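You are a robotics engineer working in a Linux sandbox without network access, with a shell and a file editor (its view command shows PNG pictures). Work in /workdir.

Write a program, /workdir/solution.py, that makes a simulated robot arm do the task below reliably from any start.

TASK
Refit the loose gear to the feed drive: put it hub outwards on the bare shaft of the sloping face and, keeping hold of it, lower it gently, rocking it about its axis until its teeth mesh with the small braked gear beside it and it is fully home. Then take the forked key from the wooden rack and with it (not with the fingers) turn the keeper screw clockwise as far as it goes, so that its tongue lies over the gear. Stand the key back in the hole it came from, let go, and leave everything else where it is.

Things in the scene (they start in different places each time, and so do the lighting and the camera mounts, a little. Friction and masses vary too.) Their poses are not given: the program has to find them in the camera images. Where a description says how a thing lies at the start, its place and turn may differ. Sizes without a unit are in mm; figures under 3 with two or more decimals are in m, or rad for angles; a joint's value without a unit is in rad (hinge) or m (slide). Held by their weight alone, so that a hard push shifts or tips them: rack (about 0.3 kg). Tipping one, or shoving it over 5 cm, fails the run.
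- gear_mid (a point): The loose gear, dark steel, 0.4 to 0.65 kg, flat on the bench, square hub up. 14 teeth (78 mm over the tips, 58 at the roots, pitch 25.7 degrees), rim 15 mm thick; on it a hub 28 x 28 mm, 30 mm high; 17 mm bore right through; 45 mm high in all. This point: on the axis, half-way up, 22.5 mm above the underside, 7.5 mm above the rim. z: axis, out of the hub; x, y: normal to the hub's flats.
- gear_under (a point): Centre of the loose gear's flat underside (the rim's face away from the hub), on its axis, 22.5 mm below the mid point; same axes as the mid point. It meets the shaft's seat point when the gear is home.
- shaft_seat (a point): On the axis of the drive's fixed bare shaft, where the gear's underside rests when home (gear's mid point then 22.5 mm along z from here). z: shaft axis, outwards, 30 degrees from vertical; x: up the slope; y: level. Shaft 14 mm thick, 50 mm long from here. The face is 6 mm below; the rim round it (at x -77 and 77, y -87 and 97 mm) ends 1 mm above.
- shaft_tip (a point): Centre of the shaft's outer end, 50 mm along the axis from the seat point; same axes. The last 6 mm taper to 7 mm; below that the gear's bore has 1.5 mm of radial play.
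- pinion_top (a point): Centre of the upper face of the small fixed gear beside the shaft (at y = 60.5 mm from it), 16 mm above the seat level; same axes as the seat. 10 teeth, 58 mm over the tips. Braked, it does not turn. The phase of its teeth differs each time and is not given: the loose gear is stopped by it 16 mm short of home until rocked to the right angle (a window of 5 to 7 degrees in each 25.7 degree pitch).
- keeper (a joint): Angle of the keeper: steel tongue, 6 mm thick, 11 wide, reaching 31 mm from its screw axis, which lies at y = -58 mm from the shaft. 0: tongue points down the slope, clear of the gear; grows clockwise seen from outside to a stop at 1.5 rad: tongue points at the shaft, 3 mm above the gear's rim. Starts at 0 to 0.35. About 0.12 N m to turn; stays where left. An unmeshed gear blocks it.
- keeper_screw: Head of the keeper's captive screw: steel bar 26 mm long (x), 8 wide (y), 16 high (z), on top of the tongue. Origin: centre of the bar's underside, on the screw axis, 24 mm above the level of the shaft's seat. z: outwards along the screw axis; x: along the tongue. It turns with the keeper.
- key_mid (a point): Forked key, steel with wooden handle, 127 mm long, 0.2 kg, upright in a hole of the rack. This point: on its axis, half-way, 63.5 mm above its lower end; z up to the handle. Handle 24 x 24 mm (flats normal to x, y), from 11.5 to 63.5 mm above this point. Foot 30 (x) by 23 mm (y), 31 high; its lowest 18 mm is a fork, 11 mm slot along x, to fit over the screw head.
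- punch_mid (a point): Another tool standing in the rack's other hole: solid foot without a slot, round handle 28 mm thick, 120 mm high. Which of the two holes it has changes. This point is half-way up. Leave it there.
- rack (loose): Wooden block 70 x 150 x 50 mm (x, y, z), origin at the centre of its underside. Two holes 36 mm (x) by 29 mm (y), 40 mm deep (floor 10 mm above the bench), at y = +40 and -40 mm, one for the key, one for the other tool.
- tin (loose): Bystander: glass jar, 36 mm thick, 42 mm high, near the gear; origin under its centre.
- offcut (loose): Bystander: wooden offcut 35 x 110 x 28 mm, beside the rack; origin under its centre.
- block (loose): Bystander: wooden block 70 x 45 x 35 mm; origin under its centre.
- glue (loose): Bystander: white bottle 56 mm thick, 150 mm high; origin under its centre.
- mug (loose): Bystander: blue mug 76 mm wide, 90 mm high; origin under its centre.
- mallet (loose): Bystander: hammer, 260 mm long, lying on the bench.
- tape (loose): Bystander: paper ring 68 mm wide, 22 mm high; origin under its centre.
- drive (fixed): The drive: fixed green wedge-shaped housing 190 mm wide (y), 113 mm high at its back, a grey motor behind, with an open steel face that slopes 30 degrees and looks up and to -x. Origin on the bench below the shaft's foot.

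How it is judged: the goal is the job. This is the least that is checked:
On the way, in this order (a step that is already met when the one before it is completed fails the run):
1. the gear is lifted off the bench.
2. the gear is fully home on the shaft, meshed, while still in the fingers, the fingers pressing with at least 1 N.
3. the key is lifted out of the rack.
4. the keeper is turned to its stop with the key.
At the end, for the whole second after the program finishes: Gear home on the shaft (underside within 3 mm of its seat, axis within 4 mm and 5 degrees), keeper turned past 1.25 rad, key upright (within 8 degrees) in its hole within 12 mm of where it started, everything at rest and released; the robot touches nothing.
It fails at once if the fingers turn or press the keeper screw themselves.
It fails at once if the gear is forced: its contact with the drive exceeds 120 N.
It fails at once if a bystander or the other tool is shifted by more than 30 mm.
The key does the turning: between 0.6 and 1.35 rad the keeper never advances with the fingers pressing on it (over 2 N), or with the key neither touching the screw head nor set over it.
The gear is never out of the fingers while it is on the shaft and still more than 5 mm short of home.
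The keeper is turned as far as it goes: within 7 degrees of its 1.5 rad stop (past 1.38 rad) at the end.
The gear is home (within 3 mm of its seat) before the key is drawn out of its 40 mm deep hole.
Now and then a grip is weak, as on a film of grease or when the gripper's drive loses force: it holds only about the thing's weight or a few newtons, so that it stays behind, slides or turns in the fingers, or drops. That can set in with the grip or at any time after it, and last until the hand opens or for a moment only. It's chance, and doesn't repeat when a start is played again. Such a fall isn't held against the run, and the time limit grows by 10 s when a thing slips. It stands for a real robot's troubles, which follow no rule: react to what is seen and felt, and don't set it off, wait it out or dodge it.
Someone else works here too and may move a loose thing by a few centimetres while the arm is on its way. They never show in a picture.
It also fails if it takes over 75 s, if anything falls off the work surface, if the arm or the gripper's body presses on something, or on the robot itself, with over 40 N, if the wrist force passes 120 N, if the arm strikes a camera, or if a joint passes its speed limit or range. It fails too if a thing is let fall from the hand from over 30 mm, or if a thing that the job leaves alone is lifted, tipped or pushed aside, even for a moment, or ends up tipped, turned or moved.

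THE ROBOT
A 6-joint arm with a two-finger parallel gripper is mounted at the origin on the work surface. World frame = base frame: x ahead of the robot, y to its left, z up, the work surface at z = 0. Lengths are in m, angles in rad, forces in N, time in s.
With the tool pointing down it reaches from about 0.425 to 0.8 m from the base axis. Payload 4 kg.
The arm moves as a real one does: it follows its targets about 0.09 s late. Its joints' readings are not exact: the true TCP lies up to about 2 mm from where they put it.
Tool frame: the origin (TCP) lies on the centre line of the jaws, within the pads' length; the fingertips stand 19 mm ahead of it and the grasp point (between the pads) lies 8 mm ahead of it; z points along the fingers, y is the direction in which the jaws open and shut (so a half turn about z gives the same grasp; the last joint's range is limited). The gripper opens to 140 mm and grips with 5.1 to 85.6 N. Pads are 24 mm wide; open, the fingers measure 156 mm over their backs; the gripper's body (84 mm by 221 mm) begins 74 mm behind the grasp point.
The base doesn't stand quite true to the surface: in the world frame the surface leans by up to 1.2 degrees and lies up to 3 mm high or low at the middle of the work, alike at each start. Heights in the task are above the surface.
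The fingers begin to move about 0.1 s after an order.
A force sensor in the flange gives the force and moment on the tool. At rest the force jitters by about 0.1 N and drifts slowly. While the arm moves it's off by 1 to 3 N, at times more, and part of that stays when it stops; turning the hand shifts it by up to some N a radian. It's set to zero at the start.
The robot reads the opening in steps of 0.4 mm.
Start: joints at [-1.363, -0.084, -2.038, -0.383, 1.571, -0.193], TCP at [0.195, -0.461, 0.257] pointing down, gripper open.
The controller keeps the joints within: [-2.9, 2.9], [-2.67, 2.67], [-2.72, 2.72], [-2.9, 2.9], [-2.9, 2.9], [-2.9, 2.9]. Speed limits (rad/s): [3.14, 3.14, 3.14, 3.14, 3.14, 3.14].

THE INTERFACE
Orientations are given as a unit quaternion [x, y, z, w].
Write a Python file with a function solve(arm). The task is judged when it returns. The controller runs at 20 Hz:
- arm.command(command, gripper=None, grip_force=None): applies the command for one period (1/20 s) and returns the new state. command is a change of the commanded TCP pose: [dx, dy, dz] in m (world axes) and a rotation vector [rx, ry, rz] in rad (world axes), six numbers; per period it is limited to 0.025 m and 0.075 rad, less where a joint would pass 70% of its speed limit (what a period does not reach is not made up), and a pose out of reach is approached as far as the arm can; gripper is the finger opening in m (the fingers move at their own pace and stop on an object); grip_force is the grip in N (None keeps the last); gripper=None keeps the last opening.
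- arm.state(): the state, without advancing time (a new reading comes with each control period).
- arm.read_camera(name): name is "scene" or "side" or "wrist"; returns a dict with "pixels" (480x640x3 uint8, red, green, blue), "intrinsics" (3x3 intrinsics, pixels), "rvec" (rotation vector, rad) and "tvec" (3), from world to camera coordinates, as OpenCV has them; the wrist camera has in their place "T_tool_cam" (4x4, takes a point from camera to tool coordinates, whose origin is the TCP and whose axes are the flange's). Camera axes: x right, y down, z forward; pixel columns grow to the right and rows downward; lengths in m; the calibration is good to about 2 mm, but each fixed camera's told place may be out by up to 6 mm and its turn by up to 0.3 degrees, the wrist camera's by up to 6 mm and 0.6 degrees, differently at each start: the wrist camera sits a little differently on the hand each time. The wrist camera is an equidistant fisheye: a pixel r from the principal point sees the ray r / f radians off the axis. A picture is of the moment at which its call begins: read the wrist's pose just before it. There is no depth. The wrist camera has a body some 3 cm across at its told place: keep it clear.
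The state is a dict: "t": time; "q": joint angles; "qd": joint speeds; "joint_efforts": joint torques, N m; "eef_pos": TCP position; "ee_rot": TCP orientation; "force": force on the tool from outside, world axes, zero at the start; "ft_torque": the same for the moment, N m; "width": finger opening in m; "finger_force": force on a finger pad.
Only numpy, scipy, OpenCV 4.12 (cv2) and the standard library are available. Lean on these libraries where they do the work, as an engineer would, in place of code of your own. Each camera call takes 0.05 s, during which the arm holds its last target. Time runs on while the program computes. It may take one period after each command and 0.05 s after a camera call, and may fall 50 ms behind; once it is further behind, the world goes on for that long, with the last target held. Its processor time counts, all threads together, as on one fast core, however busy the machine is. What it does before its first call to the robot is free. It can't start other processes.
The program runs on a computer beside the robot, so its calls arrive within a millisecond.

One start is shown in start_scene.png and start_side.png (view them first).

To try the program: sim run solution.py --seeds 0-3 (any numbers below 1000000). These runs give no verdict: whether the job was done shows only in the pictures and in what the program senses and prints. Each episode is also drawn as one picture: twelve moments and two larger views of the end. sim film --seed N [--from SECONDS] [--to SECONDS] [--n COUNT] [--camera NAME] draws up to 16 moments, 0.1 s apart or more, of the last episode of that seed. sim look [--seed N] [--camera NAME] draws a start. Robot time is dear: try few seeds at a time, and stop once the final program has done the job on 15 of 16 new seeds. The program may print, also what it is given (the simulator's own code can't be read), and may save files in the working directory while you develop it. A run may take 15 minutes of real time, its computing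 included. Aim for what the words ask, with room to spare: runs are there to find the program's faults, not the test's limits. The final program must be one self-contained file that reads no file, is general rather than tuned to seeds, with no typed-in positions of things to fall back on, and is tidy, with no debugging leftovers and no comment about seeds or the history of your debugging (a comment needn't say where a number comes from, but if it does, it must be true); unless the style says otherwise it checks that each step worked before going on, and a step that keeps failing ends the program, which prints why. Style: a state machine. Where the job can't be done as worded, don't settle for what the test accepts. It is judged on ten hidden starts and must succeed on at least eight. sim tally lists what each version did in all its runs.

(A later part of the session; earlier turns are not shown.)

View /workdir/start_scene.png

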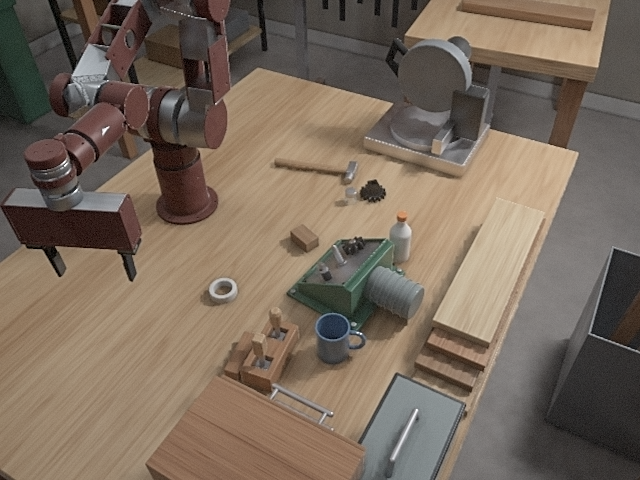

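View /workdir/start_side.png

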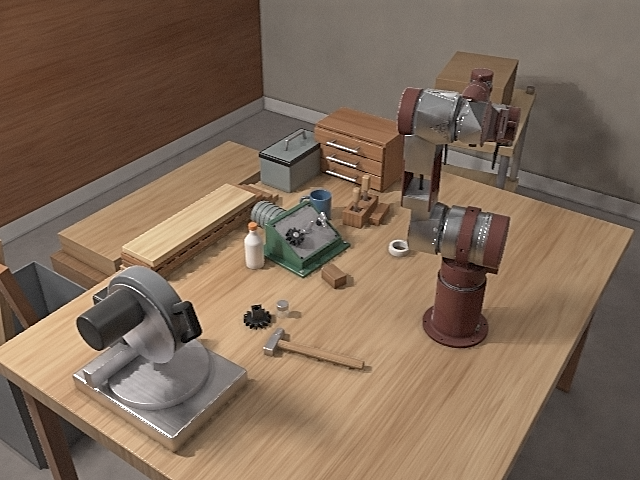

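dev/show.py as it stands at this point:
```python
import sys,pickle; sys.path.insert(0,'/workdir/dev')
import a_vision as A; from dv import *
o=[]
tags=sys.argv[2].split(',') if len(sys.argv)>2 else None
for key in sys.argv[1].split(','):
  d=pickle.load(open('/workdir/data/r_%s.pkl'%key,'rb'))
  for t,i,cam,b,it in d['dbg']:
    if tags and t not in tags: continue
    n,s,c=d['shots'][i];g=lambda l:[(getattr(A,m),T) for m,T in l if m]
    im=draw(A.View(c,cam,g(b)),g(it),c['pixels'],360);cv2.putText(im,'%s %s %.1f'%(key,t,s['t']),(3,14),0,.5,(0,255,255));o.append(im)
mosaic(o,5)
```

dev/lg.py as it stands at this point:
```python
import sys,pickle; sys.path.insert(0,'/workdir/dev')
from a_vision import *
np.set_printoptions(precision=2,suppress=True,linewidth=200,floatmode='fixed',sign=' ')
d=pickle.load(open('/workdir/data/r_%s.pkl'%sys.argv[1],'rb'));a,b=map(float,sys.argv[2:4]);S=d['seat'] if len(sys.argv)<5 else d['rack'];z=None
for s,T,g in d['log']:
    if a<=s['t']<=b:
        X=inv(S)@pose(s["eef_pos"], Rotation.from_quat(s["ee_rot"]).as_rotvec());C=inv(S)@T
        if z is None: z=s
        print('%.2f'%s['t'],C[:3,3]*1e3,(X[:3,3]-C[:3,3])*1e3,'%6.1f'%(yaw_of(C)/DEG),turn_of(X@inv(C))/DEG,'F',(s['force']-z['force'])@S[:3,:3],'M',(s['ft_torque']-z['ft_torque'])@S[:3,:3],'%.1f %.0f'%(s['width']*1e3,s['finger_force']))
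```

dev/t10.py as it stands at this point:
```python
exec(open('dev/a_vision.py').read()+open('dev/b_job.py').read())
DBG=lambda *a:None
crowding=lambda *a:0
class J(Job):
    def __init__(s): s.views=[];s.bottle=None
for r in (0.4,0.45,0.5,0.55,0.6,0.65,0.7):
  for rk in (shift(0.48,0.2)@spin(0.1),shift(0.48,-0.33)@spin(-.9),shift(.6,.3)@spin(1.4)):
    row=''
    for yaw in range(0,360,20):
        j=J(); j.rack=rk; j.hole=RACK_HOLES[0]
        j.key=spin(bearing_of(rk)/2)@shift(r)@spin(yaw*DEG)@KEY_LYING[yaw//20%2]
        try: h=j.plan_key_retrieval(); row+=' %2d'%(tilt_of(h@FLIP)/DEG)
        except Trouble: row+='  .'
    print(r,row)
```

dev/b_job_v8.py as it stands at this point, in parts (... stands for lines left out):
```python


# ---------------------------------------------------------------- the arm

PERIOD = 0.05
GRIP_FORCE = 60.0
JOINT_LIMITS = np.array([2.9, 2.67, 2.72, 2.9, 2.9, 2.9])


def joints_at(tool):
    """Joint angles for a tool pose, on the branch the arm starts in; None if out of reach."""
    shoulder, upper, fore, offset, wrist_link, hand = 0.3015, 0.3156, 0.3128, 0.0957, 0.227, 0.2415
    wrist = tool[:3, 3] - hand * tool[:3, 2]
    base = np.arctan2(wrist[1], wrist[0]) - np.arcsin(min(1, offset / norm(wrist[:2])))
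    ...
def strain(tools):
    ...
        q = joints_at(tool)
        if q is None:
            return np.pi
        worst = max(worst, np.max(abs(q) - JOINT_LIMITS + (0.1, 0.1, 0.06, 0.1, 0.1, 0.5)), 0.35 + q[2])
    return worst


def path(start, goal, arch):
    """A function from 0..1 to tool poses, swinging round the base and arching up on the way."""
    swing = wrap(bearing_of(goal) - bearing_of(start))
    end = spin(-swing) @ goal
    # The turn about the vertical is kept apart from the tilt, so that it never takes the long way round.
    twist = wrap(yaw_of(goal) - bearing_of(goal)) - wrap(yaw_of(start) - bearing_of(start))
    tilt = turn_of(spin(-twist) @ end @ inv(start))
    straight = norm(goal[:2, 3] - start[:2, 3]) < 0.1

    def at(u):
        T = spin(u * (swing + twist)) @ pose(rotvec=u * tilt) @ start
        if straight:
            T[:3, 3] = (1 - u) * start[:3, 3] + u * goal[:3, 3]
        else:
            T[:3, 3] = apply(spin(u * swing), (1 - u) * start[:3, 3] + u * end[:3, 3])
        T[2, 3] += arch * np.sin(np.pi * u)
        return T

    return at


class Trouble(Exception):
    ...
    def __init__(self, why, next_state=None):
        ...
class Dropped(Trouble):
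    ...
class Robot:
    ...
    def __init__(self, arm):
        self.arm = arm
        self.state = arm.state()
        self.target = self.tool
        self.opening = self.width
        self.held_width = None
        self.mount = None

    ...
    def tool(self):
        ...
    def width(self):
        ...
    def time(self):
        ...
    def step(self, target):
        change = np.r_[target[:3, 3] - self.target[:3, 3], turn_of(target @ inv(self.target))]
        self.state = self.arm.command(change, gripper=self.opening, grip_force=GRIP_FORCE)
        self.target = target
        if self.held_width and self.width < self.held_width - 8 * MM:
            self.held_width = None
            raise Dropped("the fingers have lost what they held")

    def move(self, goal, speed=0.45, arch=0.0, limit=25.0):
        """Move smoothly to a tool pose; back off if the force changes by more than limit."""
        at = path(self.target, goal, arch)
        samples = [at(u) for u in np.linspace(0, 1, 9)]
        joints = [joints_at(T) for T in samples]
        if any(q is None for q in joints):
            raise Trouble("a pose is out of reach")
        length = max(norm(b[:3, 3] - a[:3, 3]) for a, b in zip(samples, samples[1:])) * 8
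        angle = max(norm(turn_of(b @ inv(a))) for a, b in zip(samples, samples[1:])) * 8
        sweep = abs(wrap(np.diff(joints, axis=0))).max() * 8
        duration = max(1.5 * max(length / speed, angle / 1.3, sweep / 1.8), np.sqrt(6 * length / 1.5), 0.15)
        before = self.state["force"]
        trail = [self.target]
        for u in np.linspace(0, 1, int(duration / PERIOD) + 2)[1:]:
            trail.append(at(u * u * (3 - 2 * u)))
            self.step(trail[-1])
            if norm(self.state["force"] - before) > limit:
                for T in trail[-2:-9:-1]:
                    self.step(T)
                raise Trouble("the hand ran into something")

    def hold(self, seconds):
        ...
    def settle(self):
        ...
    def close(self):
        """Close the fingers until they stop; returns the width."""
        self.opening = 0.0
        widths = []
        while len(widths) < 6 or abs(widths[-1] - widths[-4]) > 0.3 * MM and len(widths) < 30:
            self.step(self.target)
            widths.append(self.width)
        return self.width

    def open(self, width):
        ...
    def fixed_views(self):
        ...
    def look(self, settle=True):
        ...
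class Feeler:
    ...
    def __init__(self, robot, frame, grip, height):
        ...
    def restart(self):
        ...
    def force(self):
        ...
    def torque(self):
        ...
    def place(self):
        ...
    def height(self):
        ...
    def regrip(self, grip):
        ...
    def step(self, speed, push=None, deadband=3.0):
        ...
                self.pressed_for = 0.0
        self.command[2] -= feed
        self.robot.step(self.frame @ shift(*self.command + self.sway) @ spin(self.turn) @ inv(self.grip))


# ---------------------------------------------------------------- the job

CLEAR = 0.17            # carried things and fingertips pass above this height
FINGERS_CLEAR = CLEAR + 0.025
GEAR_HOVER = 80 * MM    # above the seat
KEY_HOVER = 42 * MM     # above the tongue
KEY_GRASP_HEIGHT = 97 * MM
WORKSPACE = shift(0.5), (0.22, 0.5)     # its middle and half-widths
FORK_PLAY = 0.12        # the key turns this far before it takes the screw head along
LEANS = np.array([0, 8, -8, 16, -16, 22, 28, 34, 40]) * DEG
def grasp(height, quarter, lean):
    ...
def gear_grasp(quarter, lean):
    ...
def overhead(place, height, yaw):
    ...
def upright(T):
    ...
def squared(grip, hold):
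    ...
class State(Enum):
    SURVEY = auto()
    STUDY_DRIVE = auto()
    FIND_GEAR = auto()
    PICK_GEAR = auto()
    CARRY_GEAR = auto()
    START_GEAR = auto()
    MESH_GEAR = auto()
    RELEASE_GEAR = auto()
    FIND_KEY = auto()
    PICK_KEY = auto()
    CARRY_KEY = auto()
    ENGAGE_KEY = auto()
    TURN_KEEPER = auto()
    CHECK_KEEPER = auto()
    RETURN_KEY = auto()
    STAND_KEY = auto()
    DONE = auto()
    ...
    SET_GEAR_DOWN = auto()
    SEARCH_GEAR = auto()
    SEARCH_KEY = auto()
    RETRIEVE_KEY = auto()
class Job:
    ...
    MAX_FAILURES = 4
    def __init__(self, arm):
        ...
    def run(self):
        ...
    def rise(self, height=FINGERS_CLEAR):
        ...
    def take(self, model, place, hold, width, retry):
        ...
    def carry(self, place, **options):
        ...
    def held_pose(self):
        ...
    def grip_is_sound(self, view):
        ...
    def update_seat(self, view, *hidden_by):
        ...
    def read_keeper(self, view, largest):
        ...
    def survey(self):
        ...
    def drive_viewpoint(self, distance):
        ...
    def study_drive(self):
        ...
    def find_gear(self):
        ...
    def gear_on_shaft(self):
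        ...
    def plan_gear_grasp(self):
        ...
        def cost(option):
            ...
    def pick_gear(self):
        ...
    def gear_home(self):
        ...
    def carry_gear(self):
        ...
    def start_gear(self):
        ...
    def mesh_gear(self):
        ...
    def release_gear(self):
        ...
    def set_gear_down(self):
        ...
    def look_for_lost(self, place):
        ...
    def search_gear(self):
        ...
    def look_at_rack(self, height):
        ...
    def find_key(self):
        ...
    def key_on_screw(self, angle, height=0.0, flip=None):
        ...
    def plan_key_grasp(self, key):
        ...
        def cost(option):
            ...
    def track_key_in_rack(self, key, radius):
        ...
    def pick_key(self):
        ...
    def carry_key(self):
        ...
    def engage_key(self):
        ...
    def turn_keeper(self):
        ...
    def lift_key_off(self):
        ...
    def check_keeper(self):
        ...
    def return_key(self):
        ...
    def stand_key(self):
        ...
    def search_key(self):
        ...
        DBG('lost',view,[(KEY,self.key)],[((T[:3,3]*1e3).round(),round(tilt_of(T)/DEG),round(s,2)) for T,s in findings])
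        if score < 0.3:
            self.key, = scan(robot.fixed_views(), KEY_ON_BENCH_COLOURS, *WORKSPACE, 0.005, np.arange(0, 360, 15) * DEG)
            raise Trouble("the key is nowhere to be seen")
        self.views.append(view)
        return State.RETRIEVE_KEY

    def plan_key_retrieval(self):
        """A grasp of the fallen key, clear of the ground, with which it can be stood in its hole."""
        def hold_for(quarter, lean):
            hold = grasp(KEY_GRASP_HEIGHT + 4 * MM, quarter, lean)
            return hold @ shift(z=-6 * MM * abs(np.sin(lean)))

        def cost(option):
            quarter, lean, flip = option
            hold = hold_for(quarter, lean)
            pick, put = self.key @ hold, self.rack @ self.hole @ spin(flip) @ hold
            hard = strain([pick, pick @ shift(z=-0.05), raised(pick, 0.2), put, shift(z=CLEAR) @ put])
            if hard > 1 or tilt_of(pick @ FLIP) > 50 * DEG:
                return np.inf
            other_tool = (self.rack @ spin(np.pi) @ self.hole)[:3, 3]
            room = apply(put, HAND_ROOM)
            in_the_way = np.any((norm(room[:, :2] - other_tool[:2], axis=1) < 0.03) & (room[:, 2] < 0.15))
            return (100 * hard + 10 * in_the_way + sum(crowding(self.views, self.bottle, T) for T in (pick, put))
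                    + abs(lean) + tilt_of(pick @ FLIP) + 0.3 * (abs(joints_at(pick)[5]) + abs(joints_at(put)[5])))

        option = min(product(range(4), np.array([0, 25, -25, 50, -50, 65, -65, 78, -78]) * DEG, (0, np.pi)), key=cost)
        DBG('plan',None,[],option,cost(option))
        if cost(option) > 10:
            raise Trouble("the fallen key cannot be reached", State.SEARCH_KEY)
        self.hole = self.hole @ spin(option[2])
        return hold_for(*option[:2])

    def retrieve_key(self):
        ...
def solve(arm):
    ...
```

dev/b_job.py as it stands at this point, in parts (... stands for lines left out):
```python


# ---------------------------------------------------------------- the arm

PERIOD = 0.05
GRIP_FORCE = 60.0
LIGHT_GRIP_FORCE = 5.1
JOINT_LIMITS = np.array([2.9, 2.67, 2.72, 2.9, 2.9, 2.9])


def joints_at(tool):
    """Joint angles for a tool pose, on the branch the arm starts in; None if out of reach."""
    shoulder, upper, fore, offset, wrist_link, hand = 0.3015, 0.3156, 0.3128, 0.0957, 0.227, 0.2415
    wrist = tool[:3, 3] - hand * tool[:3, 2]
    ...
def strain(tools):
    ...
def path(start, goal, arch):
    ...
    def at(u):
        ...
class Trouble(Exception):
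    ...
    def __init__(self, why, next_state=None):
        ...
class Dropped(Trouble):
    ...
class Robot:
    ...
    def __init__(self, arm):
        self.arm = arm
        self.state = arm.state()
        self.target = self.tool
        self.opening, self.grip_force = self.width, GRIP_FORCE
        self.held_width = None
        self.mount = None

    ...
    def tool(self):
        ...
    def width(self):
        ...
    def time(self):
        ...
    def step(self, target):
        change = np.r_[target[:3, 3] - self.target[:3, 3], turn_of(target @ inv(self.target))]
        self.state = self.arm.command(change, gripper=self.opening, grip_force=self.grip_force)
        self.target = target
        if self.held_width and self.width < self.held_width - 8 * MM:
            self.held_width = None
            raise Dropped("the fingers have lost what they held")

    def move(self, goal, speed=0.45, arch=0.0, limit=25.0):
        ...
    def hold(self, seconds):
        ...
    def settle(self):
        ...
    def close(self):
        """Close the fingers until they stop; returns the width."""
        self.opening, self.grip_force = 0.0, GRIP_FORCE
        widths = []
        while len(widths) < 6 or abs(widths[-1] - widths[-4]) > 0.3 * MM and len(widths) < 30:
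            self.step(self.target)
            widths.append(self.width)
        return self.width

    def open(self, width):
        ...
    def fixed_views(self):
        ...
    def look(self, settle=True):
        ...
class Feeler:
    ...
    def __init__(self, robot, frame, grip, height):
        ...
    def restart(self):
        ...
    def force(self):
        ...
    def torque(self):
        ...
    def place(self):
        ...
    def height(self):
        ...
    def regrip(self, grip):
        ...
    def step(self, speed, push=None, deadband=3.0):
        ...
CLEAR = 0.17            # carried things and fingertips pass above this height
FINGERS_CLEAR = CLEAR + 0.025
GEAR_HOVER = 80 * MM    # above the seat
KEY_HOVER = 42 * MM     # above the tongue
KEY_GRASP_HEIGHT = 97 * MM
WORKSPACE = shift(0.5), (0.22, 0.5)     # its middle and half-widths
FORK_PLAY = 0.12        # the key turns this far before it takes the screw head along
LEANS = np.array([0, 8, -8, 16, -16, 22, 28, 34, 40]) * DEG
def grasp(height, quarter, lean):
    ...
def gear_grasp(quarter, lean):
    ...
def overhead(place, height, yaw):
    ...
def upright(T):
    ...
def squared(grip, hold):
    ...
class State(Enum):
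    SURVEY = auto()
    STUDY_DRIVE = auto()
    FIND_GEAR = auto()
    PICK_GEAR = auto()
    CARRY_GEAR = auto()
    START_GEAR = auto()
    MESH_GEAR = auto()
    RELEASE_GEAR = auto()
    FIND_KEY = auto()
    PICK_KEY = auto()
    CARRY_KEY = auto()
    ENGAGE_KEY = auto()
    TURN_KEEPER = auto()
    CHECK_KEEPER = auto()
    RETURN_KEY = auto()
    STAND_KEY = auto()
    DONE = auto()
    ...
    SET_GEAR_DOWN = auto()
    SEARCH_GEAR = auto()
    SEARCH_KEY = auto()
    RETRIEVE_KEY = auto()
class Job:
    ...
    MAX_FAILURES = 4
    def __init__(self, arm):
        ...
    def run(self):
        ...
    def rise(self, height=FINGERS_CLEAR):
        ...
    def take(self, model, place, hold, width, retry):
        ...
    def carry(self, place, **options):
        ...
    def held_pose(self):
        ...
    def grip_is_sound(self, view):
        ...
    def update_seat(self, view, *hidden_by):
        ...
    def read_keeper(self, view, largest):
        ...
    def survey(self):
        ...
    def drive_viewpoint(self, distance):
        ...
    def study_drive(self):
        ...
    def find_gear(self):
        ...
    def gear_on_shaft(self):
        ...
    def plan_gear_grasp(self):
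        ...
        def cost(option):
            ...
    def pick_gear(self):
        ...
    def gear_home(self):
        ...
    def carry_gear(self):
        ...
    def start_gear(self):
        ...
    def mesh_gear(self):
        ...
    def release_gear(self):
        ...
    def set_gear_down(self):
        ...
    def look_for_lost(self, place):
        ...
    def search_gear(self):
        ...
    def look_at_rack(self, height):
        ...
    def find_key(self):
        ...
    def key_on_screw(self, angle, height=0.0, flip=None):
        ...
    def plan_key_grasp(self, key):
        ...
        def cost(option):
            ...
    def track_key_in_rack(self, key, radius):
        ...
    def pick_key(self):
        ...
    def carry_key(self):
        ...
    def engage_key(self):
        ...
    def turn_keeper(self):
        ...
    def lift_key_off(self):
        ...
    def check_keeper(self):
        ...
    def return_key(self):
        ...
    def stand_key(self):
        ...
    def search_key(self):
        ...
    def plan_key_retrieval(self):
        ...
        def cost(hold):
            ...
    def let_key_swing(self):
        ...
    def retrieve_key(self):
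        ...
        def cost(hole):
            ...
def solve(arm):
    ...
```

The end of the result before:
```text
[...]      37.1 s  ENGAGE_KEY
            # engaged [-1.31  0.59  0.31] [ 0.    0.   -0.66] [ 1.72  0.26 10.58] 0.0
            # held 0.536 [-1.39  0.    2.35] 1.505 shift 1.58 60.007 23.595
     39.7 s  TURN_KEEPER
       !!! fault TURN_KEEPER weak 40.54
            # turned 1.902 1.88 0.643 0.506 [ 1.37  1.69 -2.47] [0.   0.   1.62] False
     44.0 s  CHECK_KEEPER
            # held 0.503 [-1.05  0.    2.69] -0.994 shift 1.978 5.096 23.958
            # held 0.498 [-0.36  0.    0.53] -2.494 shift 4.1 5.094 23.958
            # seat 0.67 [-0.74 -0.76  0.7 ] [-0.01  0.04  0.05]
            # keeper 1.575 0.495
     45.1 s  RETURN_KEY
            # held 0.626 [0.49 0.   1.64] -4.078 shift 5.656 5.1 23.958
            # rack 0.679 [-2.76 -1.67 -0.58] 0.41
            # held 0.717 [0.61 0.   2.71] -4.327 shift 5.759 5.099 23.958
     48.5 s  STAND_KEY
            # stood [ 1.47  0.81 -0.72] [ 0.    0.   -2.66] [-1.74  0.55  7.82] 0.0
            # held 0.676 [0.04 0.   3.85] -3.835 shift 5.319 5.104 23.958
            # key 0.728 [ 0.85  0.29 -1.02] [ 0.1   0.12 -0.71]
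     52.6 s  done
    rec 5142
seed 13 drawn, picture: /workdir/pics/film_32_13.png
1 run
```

```bash
cd /workdir; python3 dev/show.py 0929 key,held; sim film --seed 12 --from 29 --to 34.5 --n 12 --camera side; python3 dev/lg.py 5142 30.4 37.1 | awk 'NR%8==0'
```

View /workdir/pics/m.png

```text
picture: /workdir/pics/part_1_12.png
30.81 [  15.04  405.82  114.19] [-4.46 -0.22 -6.38]  -77.7 [-0.16  0.18  0.11] F [ 0.44 -1.43 -0.93] M [ 0.03 -0.05 -0.06] 23.6 60
31.21 [  59.36  406.10  189.09] [ 0.86  0.89  0.24]  -77.7 [ 0.12 -0.28 -0.04] F [ 0.45 -0.27  1.53] M [ 0.10  0.04 -0.07] 23.6 60
31.61 [  62.38  399.79  190.00] [-0.18  1.35  0.77]  -76.2 [-0.11 -0.06 -0.09] F [ 0.46 -0.20  0.56] M [ 0.08 -0.04 -0.07] 23.6 60
32.01 [  69.05  378.60  188.27] [-0.16  1.94  0.56]  -71.0 [-0.21 -0.09 -0.35] F [-0.07 -0.14  0.77] M [ 0.13 -0.12 -0.09] 23.6 60
32.41 [  78.11  345.04  186.21] [-0.09  2.75  0.50]  -62.2 [-0.25 -0.12 -0.57] F [ 2.03  0.35  0.39] M [ 0.25 -0.22 -0.17] 23.6 60
32.81 [  86.92  301.91  184.46] [ 0.16  3.46  0.31]  -49.7 [-0.26 -0.12 -0.77] F [ 1.08  0.56  0.42] M [ 0.41 -0.32 -0.26] 23.6 60
33.21 [  92.82  252.25  183.21] [ 0.47  4.04  0.06]  -33.0 [-0.24 -0.09 -0.95] F [ 1.38  0.89 -0.04] M [ 0.65 -0.37 -0.38] 23.6 60
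33.61 [  93.69  199.26  182.14] [ 0.54  4.42 -0.35]  -12.8 [-0.23  0.04 -1.06] F [ 2.29  0.46  0.87] M [ 0.88 -0.28 -0.50] 23.6 60
34.01 [  88.36  146.10  180.77] [ 0.91  4.64  0.07]    9.0 [-0.17  0.11 -1.14] F [ 2.83  0.37  0.25] M [ 1.15 -0.20 -0.64] 23.6 60
34.41 [  76.97   95.71  178.87] [ 1.35  4.63  0.70]   29.4 [-0.09  0.14 -1.16] F [ 2.63  0.52  0.15] M [ 1.35  0.04 -0.73] 23.6 60
34.81 [  60.92   50.50  176.59] [ 1.78  4.43  1.22]   46.4 [ 0.02  0.14 -1.10] F [ 2.21  0.53  0.56] M [ 1.45  0.32 -0.79] 23.6 60
35.21 [  42.58   12.31  174.39] [ 2.28  4.12  1.49]   59.8 [ 0.14  0.10 -0.97] F [ 1.86  1.78  0.93] M [ 1.49  0.61 -0.79] 23.6 60
35.61 [ 24.77 -17.68 172.70] [ 2.91  3.72  1.59]   69.8 [ 0.24  0.00 -0.76] F [ 1.63  2.41  0.41] M [ 1.46  0.86 -0.77] 23.6 60
36.01 [ 10.28 -38.74 171.70] [ 4.05  2.96  2.29]   76.7 [ 0.29 -0.23 -0.52] F [ 0.65  1.32 -1.08] M [ 1.41  1.04 -0.75] 23.6 60
36.41 [  1.56 -50.33 171.29] [ 4.19  2.25  2.15]   80.6 [ 0.37 -0.33 -0.27] F [ 1.35  2.49  0.72] M [ 1.36  1.14 -0.72] 23.6 60
36.81 [ -0.08 -52.43 171.22] [ 1.68  0.90  1.02]   81.3 [ 0.24 -0.13 -0.02] F [ 1.71  2.26  0.51] M [ 1.36  1.15 -0.71] 23.6 60
```

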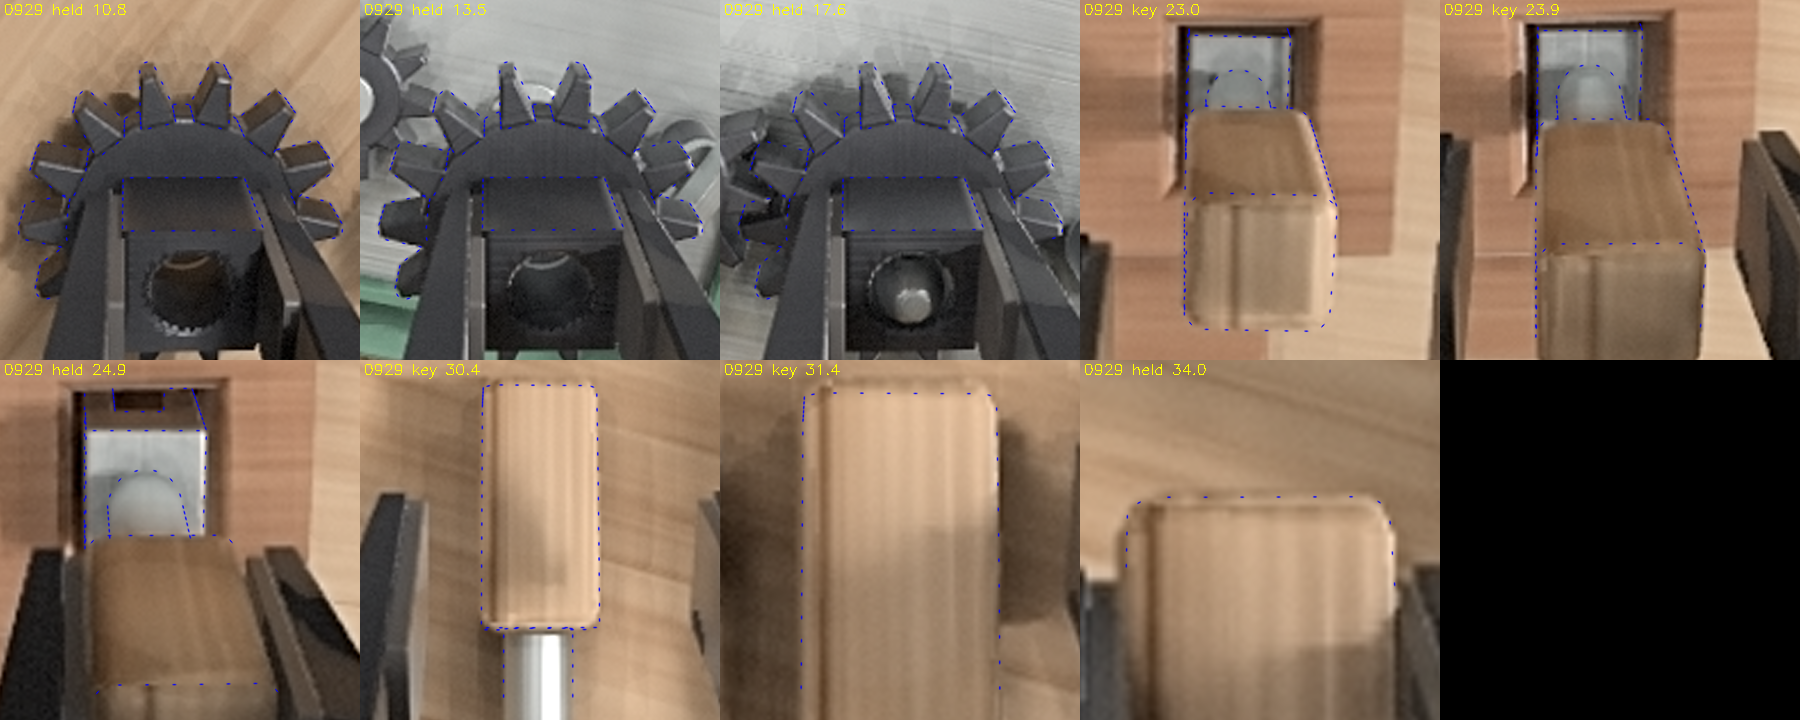

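View /workdir/pics/part_1_12.png

```bash
cd /workdir; python3 - <<'EOF'
import pickle,numpy as np
np.set_printoptions(precision=2,suppress=True,linewidth=200)
d=pickle.load(open('data/r_5142.pkl','rb'))
for s,T,g in d['log'][::6]:
    if 30.4<s['t']<37.2 or 16.9<s['t']<20: print(round(s['t'],1),np.array(s['q']),T[:3,3],T[:3,2])
d=pickle.load(open('data/r_0929.pkl','rb'))
for s,T,g in d['log'][::3]:
    if 31.2<s['t']<34.2: print(round(s['t'],1),T[:3,3],s['force'],s['ft_torque'],s['finger_force'])
EOF
```

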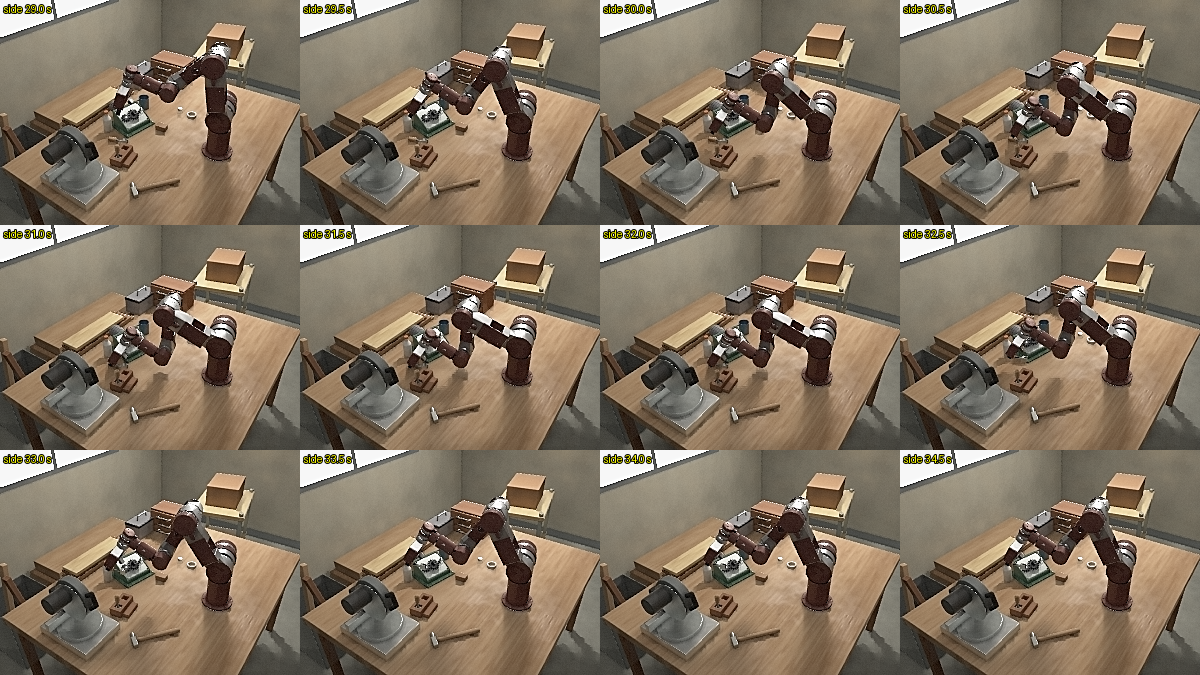

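```text
17.3 [-0.29 -0.   -2.54 -1.23  1.58 -0.01] [ 0.47 -0.04  0.18] [ 0.25 -0.06 -0.97]
17.6 [-0.29  0.15 -2.61 -1.56  1.59  0.07] [ 0.47 -0.04  0.18] [ 0.37 -0.08 -0.93]
17.9 [-0.27  0.48 -2.63 -2.08  1.57  0.19] [ 0.48 -0.03  0.18] [ 0.51 -0.14 -0.85]
18.2 [-0.24  0.74 -2.58 -2.41  1.52  0.29] [ 0.49 -0.03  0.18] [ 0.58 -0.2  -0.79]
18.5 [-0.24  0.85 -2.55 -2.5   1.51  0.3 ] [ 0.49 -0.03  0.16] [ 0.59 -0.2  -0.78]
18.8 [-0.24  0.93 -2.52 -2.55  1.51  0.3 ] [ 0.49 -0.03  0.15] [ 0.59 -0.2  -0.78]
19.1 [-0.24  0.96 -2.5  -2.56  1.51  0.3 ] [ 0.5  -0.03  0.14] [ 0.59 -0.2  -0.78]
19.4 [-0.24  1.06 -2.41 -2.57  1.51  0.3 ] [ 0.51 -0.04  0.11] [ 0.59 -0.2  -0.78]
19.8 [-0.24  1.06 -2.4  -2.57  1.51  0.3 ] [ 0.51 -0.04  0.11] [ 0.59 -0.2  -0.78]
30.6 [ 0.24  0.66 -1.57 -0.63  2.05  1.52] [0.59 0.36 0.14] [-0.13  0.45 -0.88]
30.9 [ 0.24  0.57 -1.53 -0.49  2.05  1.52] [0.59 0.36 0.2 ] [-0.13  0.45 -0.88]
31.2 [ 0.24  0.47 -1.42 -0.29  2.05  1.52] [0.59 0.36 0.27] [-0.13  0.45 -0.89]
31.5 [ 0.24  0.46 -1.39 -0.25  2.05  1.51] [0.59 0.36 0.28] [-0.14  0.44 -0.89]
31.8 [ 0.22  0.47 -1.35 -0.17  2.05  1.44] [0.6  0.34 0.28] [-0.17  0.43 -0.89]
32.1 [ 0.2   0.48 -1.27 -0.04  2.03  1.33] [0.6  0.33 0.28] [-0.22  0.41 -0.89]
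32.4 [ 0.17  0.52 -1.15  0.13  1.99  1.18] [0.6  0.3  0.28] [-0.28  0.36 -0.89]
32.7 [ 0.15  0.56 -1.01  0.31  1.93  1.01] [0.59 0.27 0.28] [-0.34  0.29 -0.89]
33.0 [ 0.13  0.62 -0.87  0.48  1.84  0.83] [0.59 0.23 0.28] [-0.4   0.21 -0.89]
33.3 [ 0.11  0.65 -0.77  0.59  1.73  0.66] [0.58 0.19 0.28] [-0.44  0.1  -0.89]
33.6 [ 0.1   0.64 -0.78  0.63  1.6   0.5 ] [0.57 0.16 0.28] [-0.46 -0.03 -0.89]
33.9 [ 0.09  0.57 -0.9   0.58  1.47  0.33] [0.56 0.12 0.28] [-0.44 -0.16 -0.88]
34.2 [ 0.08  0.45 -1.11  0.46  1.34  0.16] [0.55 0.08 0.28] [-0.39 -0.28 -0.87]
34.5 [ 0.08  0.31 -1.37  0.27  1.21 -0.02] [0.53 0.05 0.27] [-0.32 -0.39 -0.87]
34.8 [ 0.06  0.17 -1.64  0.05  1.11 -0.21] [0.51 0.02 0.26] [-0.22 -0.47 -0.85]
35.1 [ 0.05  0.04 -1.91 -0.22  1.03 -0.43] [ 0.49 -0.01  0.26] [-0.11 -0.53 -0.84]
35.4 [ 0.02 -0.05 -2.15 -0.52  0.99 -0.64] [ 0.48 -0.03  0.25] [-0.   -0.56 -0.83]
35.7 [-0.01 -0.08 -2.35 -0.82  0.98 -0.85] [ 0.46 -0.05  0.24] [ 0.09 -0.56 -0.82]
36.0 [-0.05 -0.07 -2.5  -1.1   0.99 -1.02] [ 0.45 -0.06  0.23] [ 0.17 -0.56 -0.81]
36.3 [-0.08 -0.02 -2.59 -1.32  1.02 -1.15] [ 0.44 -0.07  0.23] [ 0.22 -0.55 -0.8 ]
36.6 [-0.1   0.02 -2.63 -1.44  1.03 -1.22] [ 0.43 -0.07  0.23] [ 0.25 -0.55 -0.8 ]
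36.9 [-0.1   0.02 -2.64 -1.46  1.03 -1.22] [ 0.43 -0.07  0.23] [ 0.25 -0.54 -0.8 ]
31.3 [0.58 0.27 0.02] [ 1.39 -0.8  -0.18] [-0.13  0.68 -0.02] 0.0
31.5 [0.58 0.27 0.02] [ 0.93 -0.78  0.39] [-0.12  0.64 -0.  ] 0.0
31.6 [0.58 0.27 0.02] [ 0.84 -1.07  0.31] [-0.13  0.65 -0.01] 0.0
31.8 [0.58 0.27 0.02] [ 1.03 -1.1   0.07] [-0.11  0.65 -0.01] 59.953420758247375
31.9 [0.58 0.27 0.02] [ 1.14 -1.23 -1.47] [-0.15  0.75 -0.02] 5.080743357539177
32.1 [0.58 0.27 0.03] [ 0.99 -0.06 -2.95] [-0.2   0.85 -0.03] 5.1001618802547455
32.2 [0.58 0.27 0.05] [ 0.95 -1.33 -2.17] [-0.18  0.81 -0.01] 5.100087225437164
32.4 [0.58 0.27 0.07] [ 1.59  0.09 -2.36] [-0.18  0.8  -0.01] 5.099911093711853
32.5 [0.58 0.27 0.1 ] [ 0.88 -0.66 -2.71] [-0.18  0.8  -0.01] 5.099879130721092
32.7 [0.58 0.27 0.13] [ 0.02 -0.18 -2.03] [-0.19  0.76  0.01] 5.099973231554031
32.9 [0.58 0.27 0.16] [ 1.44 -0.3  -1.98] [-0.19  0.77 -0.01] 5.100221559405327
33.0 [0.58 0.27 0.19] [ 0.56 -0.22 -1.02] [-0.15  0.78 -0.01] 5.100057274103165
33.1 [0.58 0.27 0.21] [ 1.65 -0.52 -1.45] [-0.17  0.77 -0.01] 5.099843367934227
33.3 [0.58 0.27 0.22] [ 0.56 -0.36 -1.63] [-0.18  0.77 -0.01] 5.099897012114525
33.5 [0.58 0.27 0.22] [ 1.   -0.63 -1.18] [-0.16  0.75 -0.02] 5.099988877773285
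33.6 [0.58 0.27 0.22] [ 1.16 -0.53 -2.2 ] [-0.19  0.78 -0.02] 5.100006982684135
33.8 [0.58 0.27 0.22] [ 1.38 -0.65 -2.18] [-0.18  0.8  -0.02] 5.1000626385211945
33.9 [0.58 0.27 0.22] [ 1.39 -0.94 -2.06] [-0.18  0.8  -0.03] 60.000348687171936
```

```bash
cd /workdir; python3 -c "
import cv2
im=cv2.imread('pics/film_31_12.png'); cv2.imwrite('pics/m2.png',cv2.resize(im[675:],None,fx=1.5,fy=1.5))"
```

View /workdir/pics/m2.png

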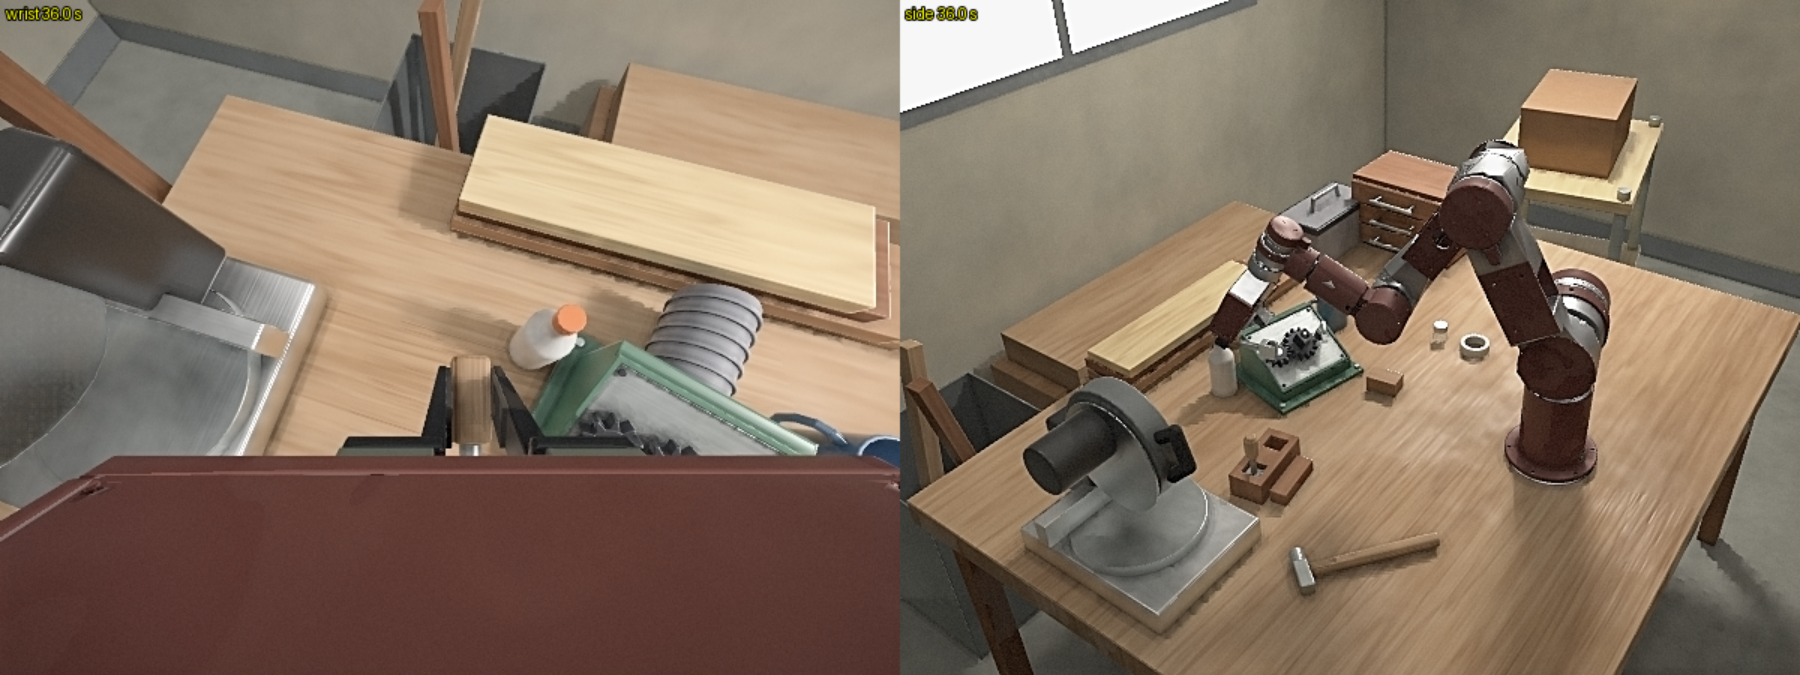

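```bash
cd /workdir; python3 - <<'EOF'
b=open('dev/b_job.py').read(); o=open('dev/b_job_v8.py').read()
def rep(s,old,new):
    assert s.count(old)==1,(s.count(old),old); return s.replace(old,new)
b=b[:b.index('    def plan_key_retrieval')]+o[o.index('    def plan_key_retrieval'):]
b=rep(b,'LIGHT_GRIP_FORCE = 5.1\n','')
b=rep(b,'self.opening, self.grip_force = self.width, GRIP_FORCE','self.opening = self.width')
b=rep(b,'self.opening, self.grip_force = 0.0, GRIP_FORCE','self.opening = 0.0')
b=rep(b,'grip_force=self.grip_force','grip_force=GRIP_FORCE')
b=rep(b,'''def path(start, goal, arch):
    """A function from 0..1 to tool poses, swinging round the base and arching up on the way."""''','''def path(start, goal, arch, bow):
    """A function from 0..1 to tool poses: round the base, up by arch and outwards by bow on the way."""''')
b=rep(b,'''        T[2, 3] += arch * np.sin(np.pi * u)
        return T

    return at
''','''        T[:3, 3] += np.sin(np.pi * u) * apply(spin(bearing_of(T)), np.array([bow, 0, arch]))
        return T

    return at


def duration_of(at, speed):
    """The time a path takes; infinite if it leaves the arm's range."""
    samples = [at(u) for u in np.linspace(0, 1, 9)]
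    joints = [joints_at(T) for T in samples]
    if any(q is None for q in joints) or np.any(np.abs(joints[1:]) > JOINT_LIMITS):
        return np.inf
    length = max(norm(b[:3, 3] - a[:3, 3]) for a, b in zip(samples, samples[1:])) * 8
    angle = max(norm(turn_of(b @ inv(a))) for a, b in zip(samples, samples[1:])) * 8
    sweep = abs(wrap(np.diff(joints, axis=0))).max() * 8
    return max(1.5 * max(length / speed, angle / 1.3, sweep / 1.8), np.sqrt(6 * length / 1.5), 0.15)
''')
i=b.index("        at = path(self.target, goal, arch)"); j=b.index('        before = self.state["force"]')
b=b[:i]+'''        aloft = min(self.target[2, 3], goal[2, 3]) > CLEAR
        routes = {bow: path(self.target, goal, arch, bow) for bow in ((0, -0.04, -0.08, 0.04) if aloft else (0,))}
        durations = {bow: duration_of(at, speed) for bow, at in routes.items()}
        bow = min(routes, key=lambda bow: durations[bow] + 8 * abs(bow))
        at, duration = routes[bow], durations[bow]
        if duration == np.inf:
            raise Trouble("a pose is out of reach")
        if bow: DBG('bow',None,[],durations)
'''+b[j:]
b=rep(b,'''CLEAR = 0.17            # carried things and fingertips pass above this height
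FINGERS''','FINGERS')
b=rep(b,'''GRIP_FORCE = 60.0
''','''GRIP_FORCE = 60.0
CLEAR = 0.17            # carried things and fingertips pass above this height
''')
open('dev/b_job.py','w').write(b)
EOF
python3 - <<'EOF'
# did any recorded target ever pass the joint limits by my IK?
import pickle,glob
exec(open('/workdir/dev/a_vision.py').read()+open('/workdir/dev/b_job.py').read())
for f in sorted(glob.glob('/workdir/data/r_*.pkl')):
    d=pickle.load(open(f,'rb'))
    if 'log' not in d or not d['log']: continue
    try:
        q=np.array([joints_at(T) for s,T,g in d['log']]); r=np.array([s['q'] for s,T,g in d['log']])
        print(f[-8:],np.round((abs(q)-JOINT_LIMITS).max(0),2),np.round((abs(r)-JOINT_LIMITS).max(0),2))
    except Exception as e: print(f,e)
EOF
```

```text
0929.pkl [-1.54 -1.53 -0.12 -0.83 -1.3  -2.52] [-1.54 -1.53 -0.12 -0.82 -1.3  -2.52]
1001.pkl [-1.54 -1.82 -0.18 -0.93 -1.28 -1.03] [-1.54 -1.82 -0.18 -0.93 -1.28 -1.04]
1191.pkl [-1.54 -1.85 -0.11 -0.86 -0.91 -1.9 ] [-1.54 -1.85 -0.11 -0.86 -0.91 -1.91]
2114.pkl [-1.54 -1.88 -0.09 -0.93 -1.31 -0.86] [-1.54 -1.88 -0.09 -0.93 -1.32 -0.87]
2834.pkl [-1.54 -2.   -0.14 -1.08 -0.77 -1.94] [-1.54 -2.   -0.14 -1.08 -0.77 -1.94]
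3080.pkl [-1.54 -1.84 -0.18 -0.9  -1.05 -1.22] [-1.54 -1.84 -0.18 -0.9  -1.05 -1.23]
3478.pkl [-1.54 -1.89 -0.14 -1.01 -0.98 -1.74] [-1.54 -1.89 -0.15 -1.01 -0.98 -1.75]
3608.pkl [-1.54 -2.03 -0.05 -1.29 -0.53 -1.11] [-1.54 -2.03 -0.05 -1.29 -0.53 -1.11]
3720.pkl [-1.54 -1.78 -0.11 -0.31 -0.97 -1.23] [-1.54 -1.78 -0.11 -0.31 -0.97 -1.24]
4189.pkl [-1.54 -1.85 -0.17 -0.96 -1.31 -1.12] [-1.54 -1.85 -0.17 -0.96 -1.31 -1.13]
4430.pkl [-1.54 -1.91 -0.11 -0.83 -0.94 -1.89] [-1.54 -1.91 -0.11 -0.83 -0.94 -1.89]
5010.pkl [-1.54 -1.84 -0.19 -0.97 -1.3  -1.16] [-1.54 -1.84 -0.19 -0.97 -1.3  -1.17]
5142.pkl [-1.54 -1.6  -0.07 -0.33 -0.84 -1.38] [-1.54 -1.6  -0.07 -0.33 -0.84 -1.38]
7767.pkl [-1.54 -2.01 -0.11 -1.56 -1.28 -1.56] [-1.54 -2.01 -0.11 -1.56 -1.28 -1.56]
7954.pkl [-1.54 -2.04 -0.11 -1.41 -0.63 -1.95] [-1.54 -2.03 -0.11 -1.41 -0.64 -1.95]
9585.pkl [-1.54 -1.88 -0.09 -0.79 -1.2  -2.17] [-1.54 -1.88 -0.09 -0.79 -1.2  -2.17]
```

```bash
cd /workdir; python3 - <<'EOF'
b=open('dev/b_job.py').read()
def rep(s,old,new):
    assert s.count(old)==1,(s.count(old),old); return s.replace(old,new)
b=rep(b," or np.any(np.abs(joints[1:]) > JOINT_LIMITS)","")
b=rep(b,"infinite if it leaves the arm's range","infinite if it leaves the arm's reach")
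b=rep(b,"key=lambda bow: durations[bow] + 8 * abs(bow))","key=lambda bow: durations[bow] + 8 * abs(bow) + 20 * strain([routes[bow](0.5)]))")
open('dev/b_job.py','w').write(b)
exec(open('/workdir/dev/a_vision.py').read()+b)
for z in (.195,.23,.26,.28):
    print(z,[(r,None if joints_at(shift(r,0,z)@FLIP) is None else round(float(joints_at(shift(r,0,z)@FLIP)[2]),2)) for r in (.3,.34,.36,.38,.4,.42,.7,.74,.78,.8,.82)])
EOF
```

```text
0.195 [(0.3, -2.67), (0.34, -2.6), (0.36, -2.56), (0.38, -2.51), (0.4, -2.46), (0.42, -2.4), (0.7, -1.38), (0.74, -1.17), (0.78, -0.92), (0.8, -0.76), (0.82, -0.57)]
0.23 [(0.3, -2.56), (0.34, -2.5), (0.36, -2.47), (0.38, -2.42), (0.4, -2.38), (0.42, -2.33), (0.7, -1.32), (0.74, -1.11), (0.78, -0.85), (0.8, -0.68), (0.82, -0.46)]
0.26 [(0.3, -2.47), (0.34, -2.42), (0.36, -2.38), (0.38, -2.34), (0.4, -2.3), (0.42, -2.25), (0.7, -1.26), (0.74, -1.04), (0.78, -0.77), (0.8, -0.59), (0.82, -0.32)]
0.28 [(0.3, -2.4), (0.34, -2.35), (0.36, -2.32), (0.38, -2.28), (0.4, -2.24), (0.42, -2.2), (0.7, -1.22), (0.74, -0.99), (0.78, -0.71), (0.8, -0.51), (0.82, -0.12)]
```

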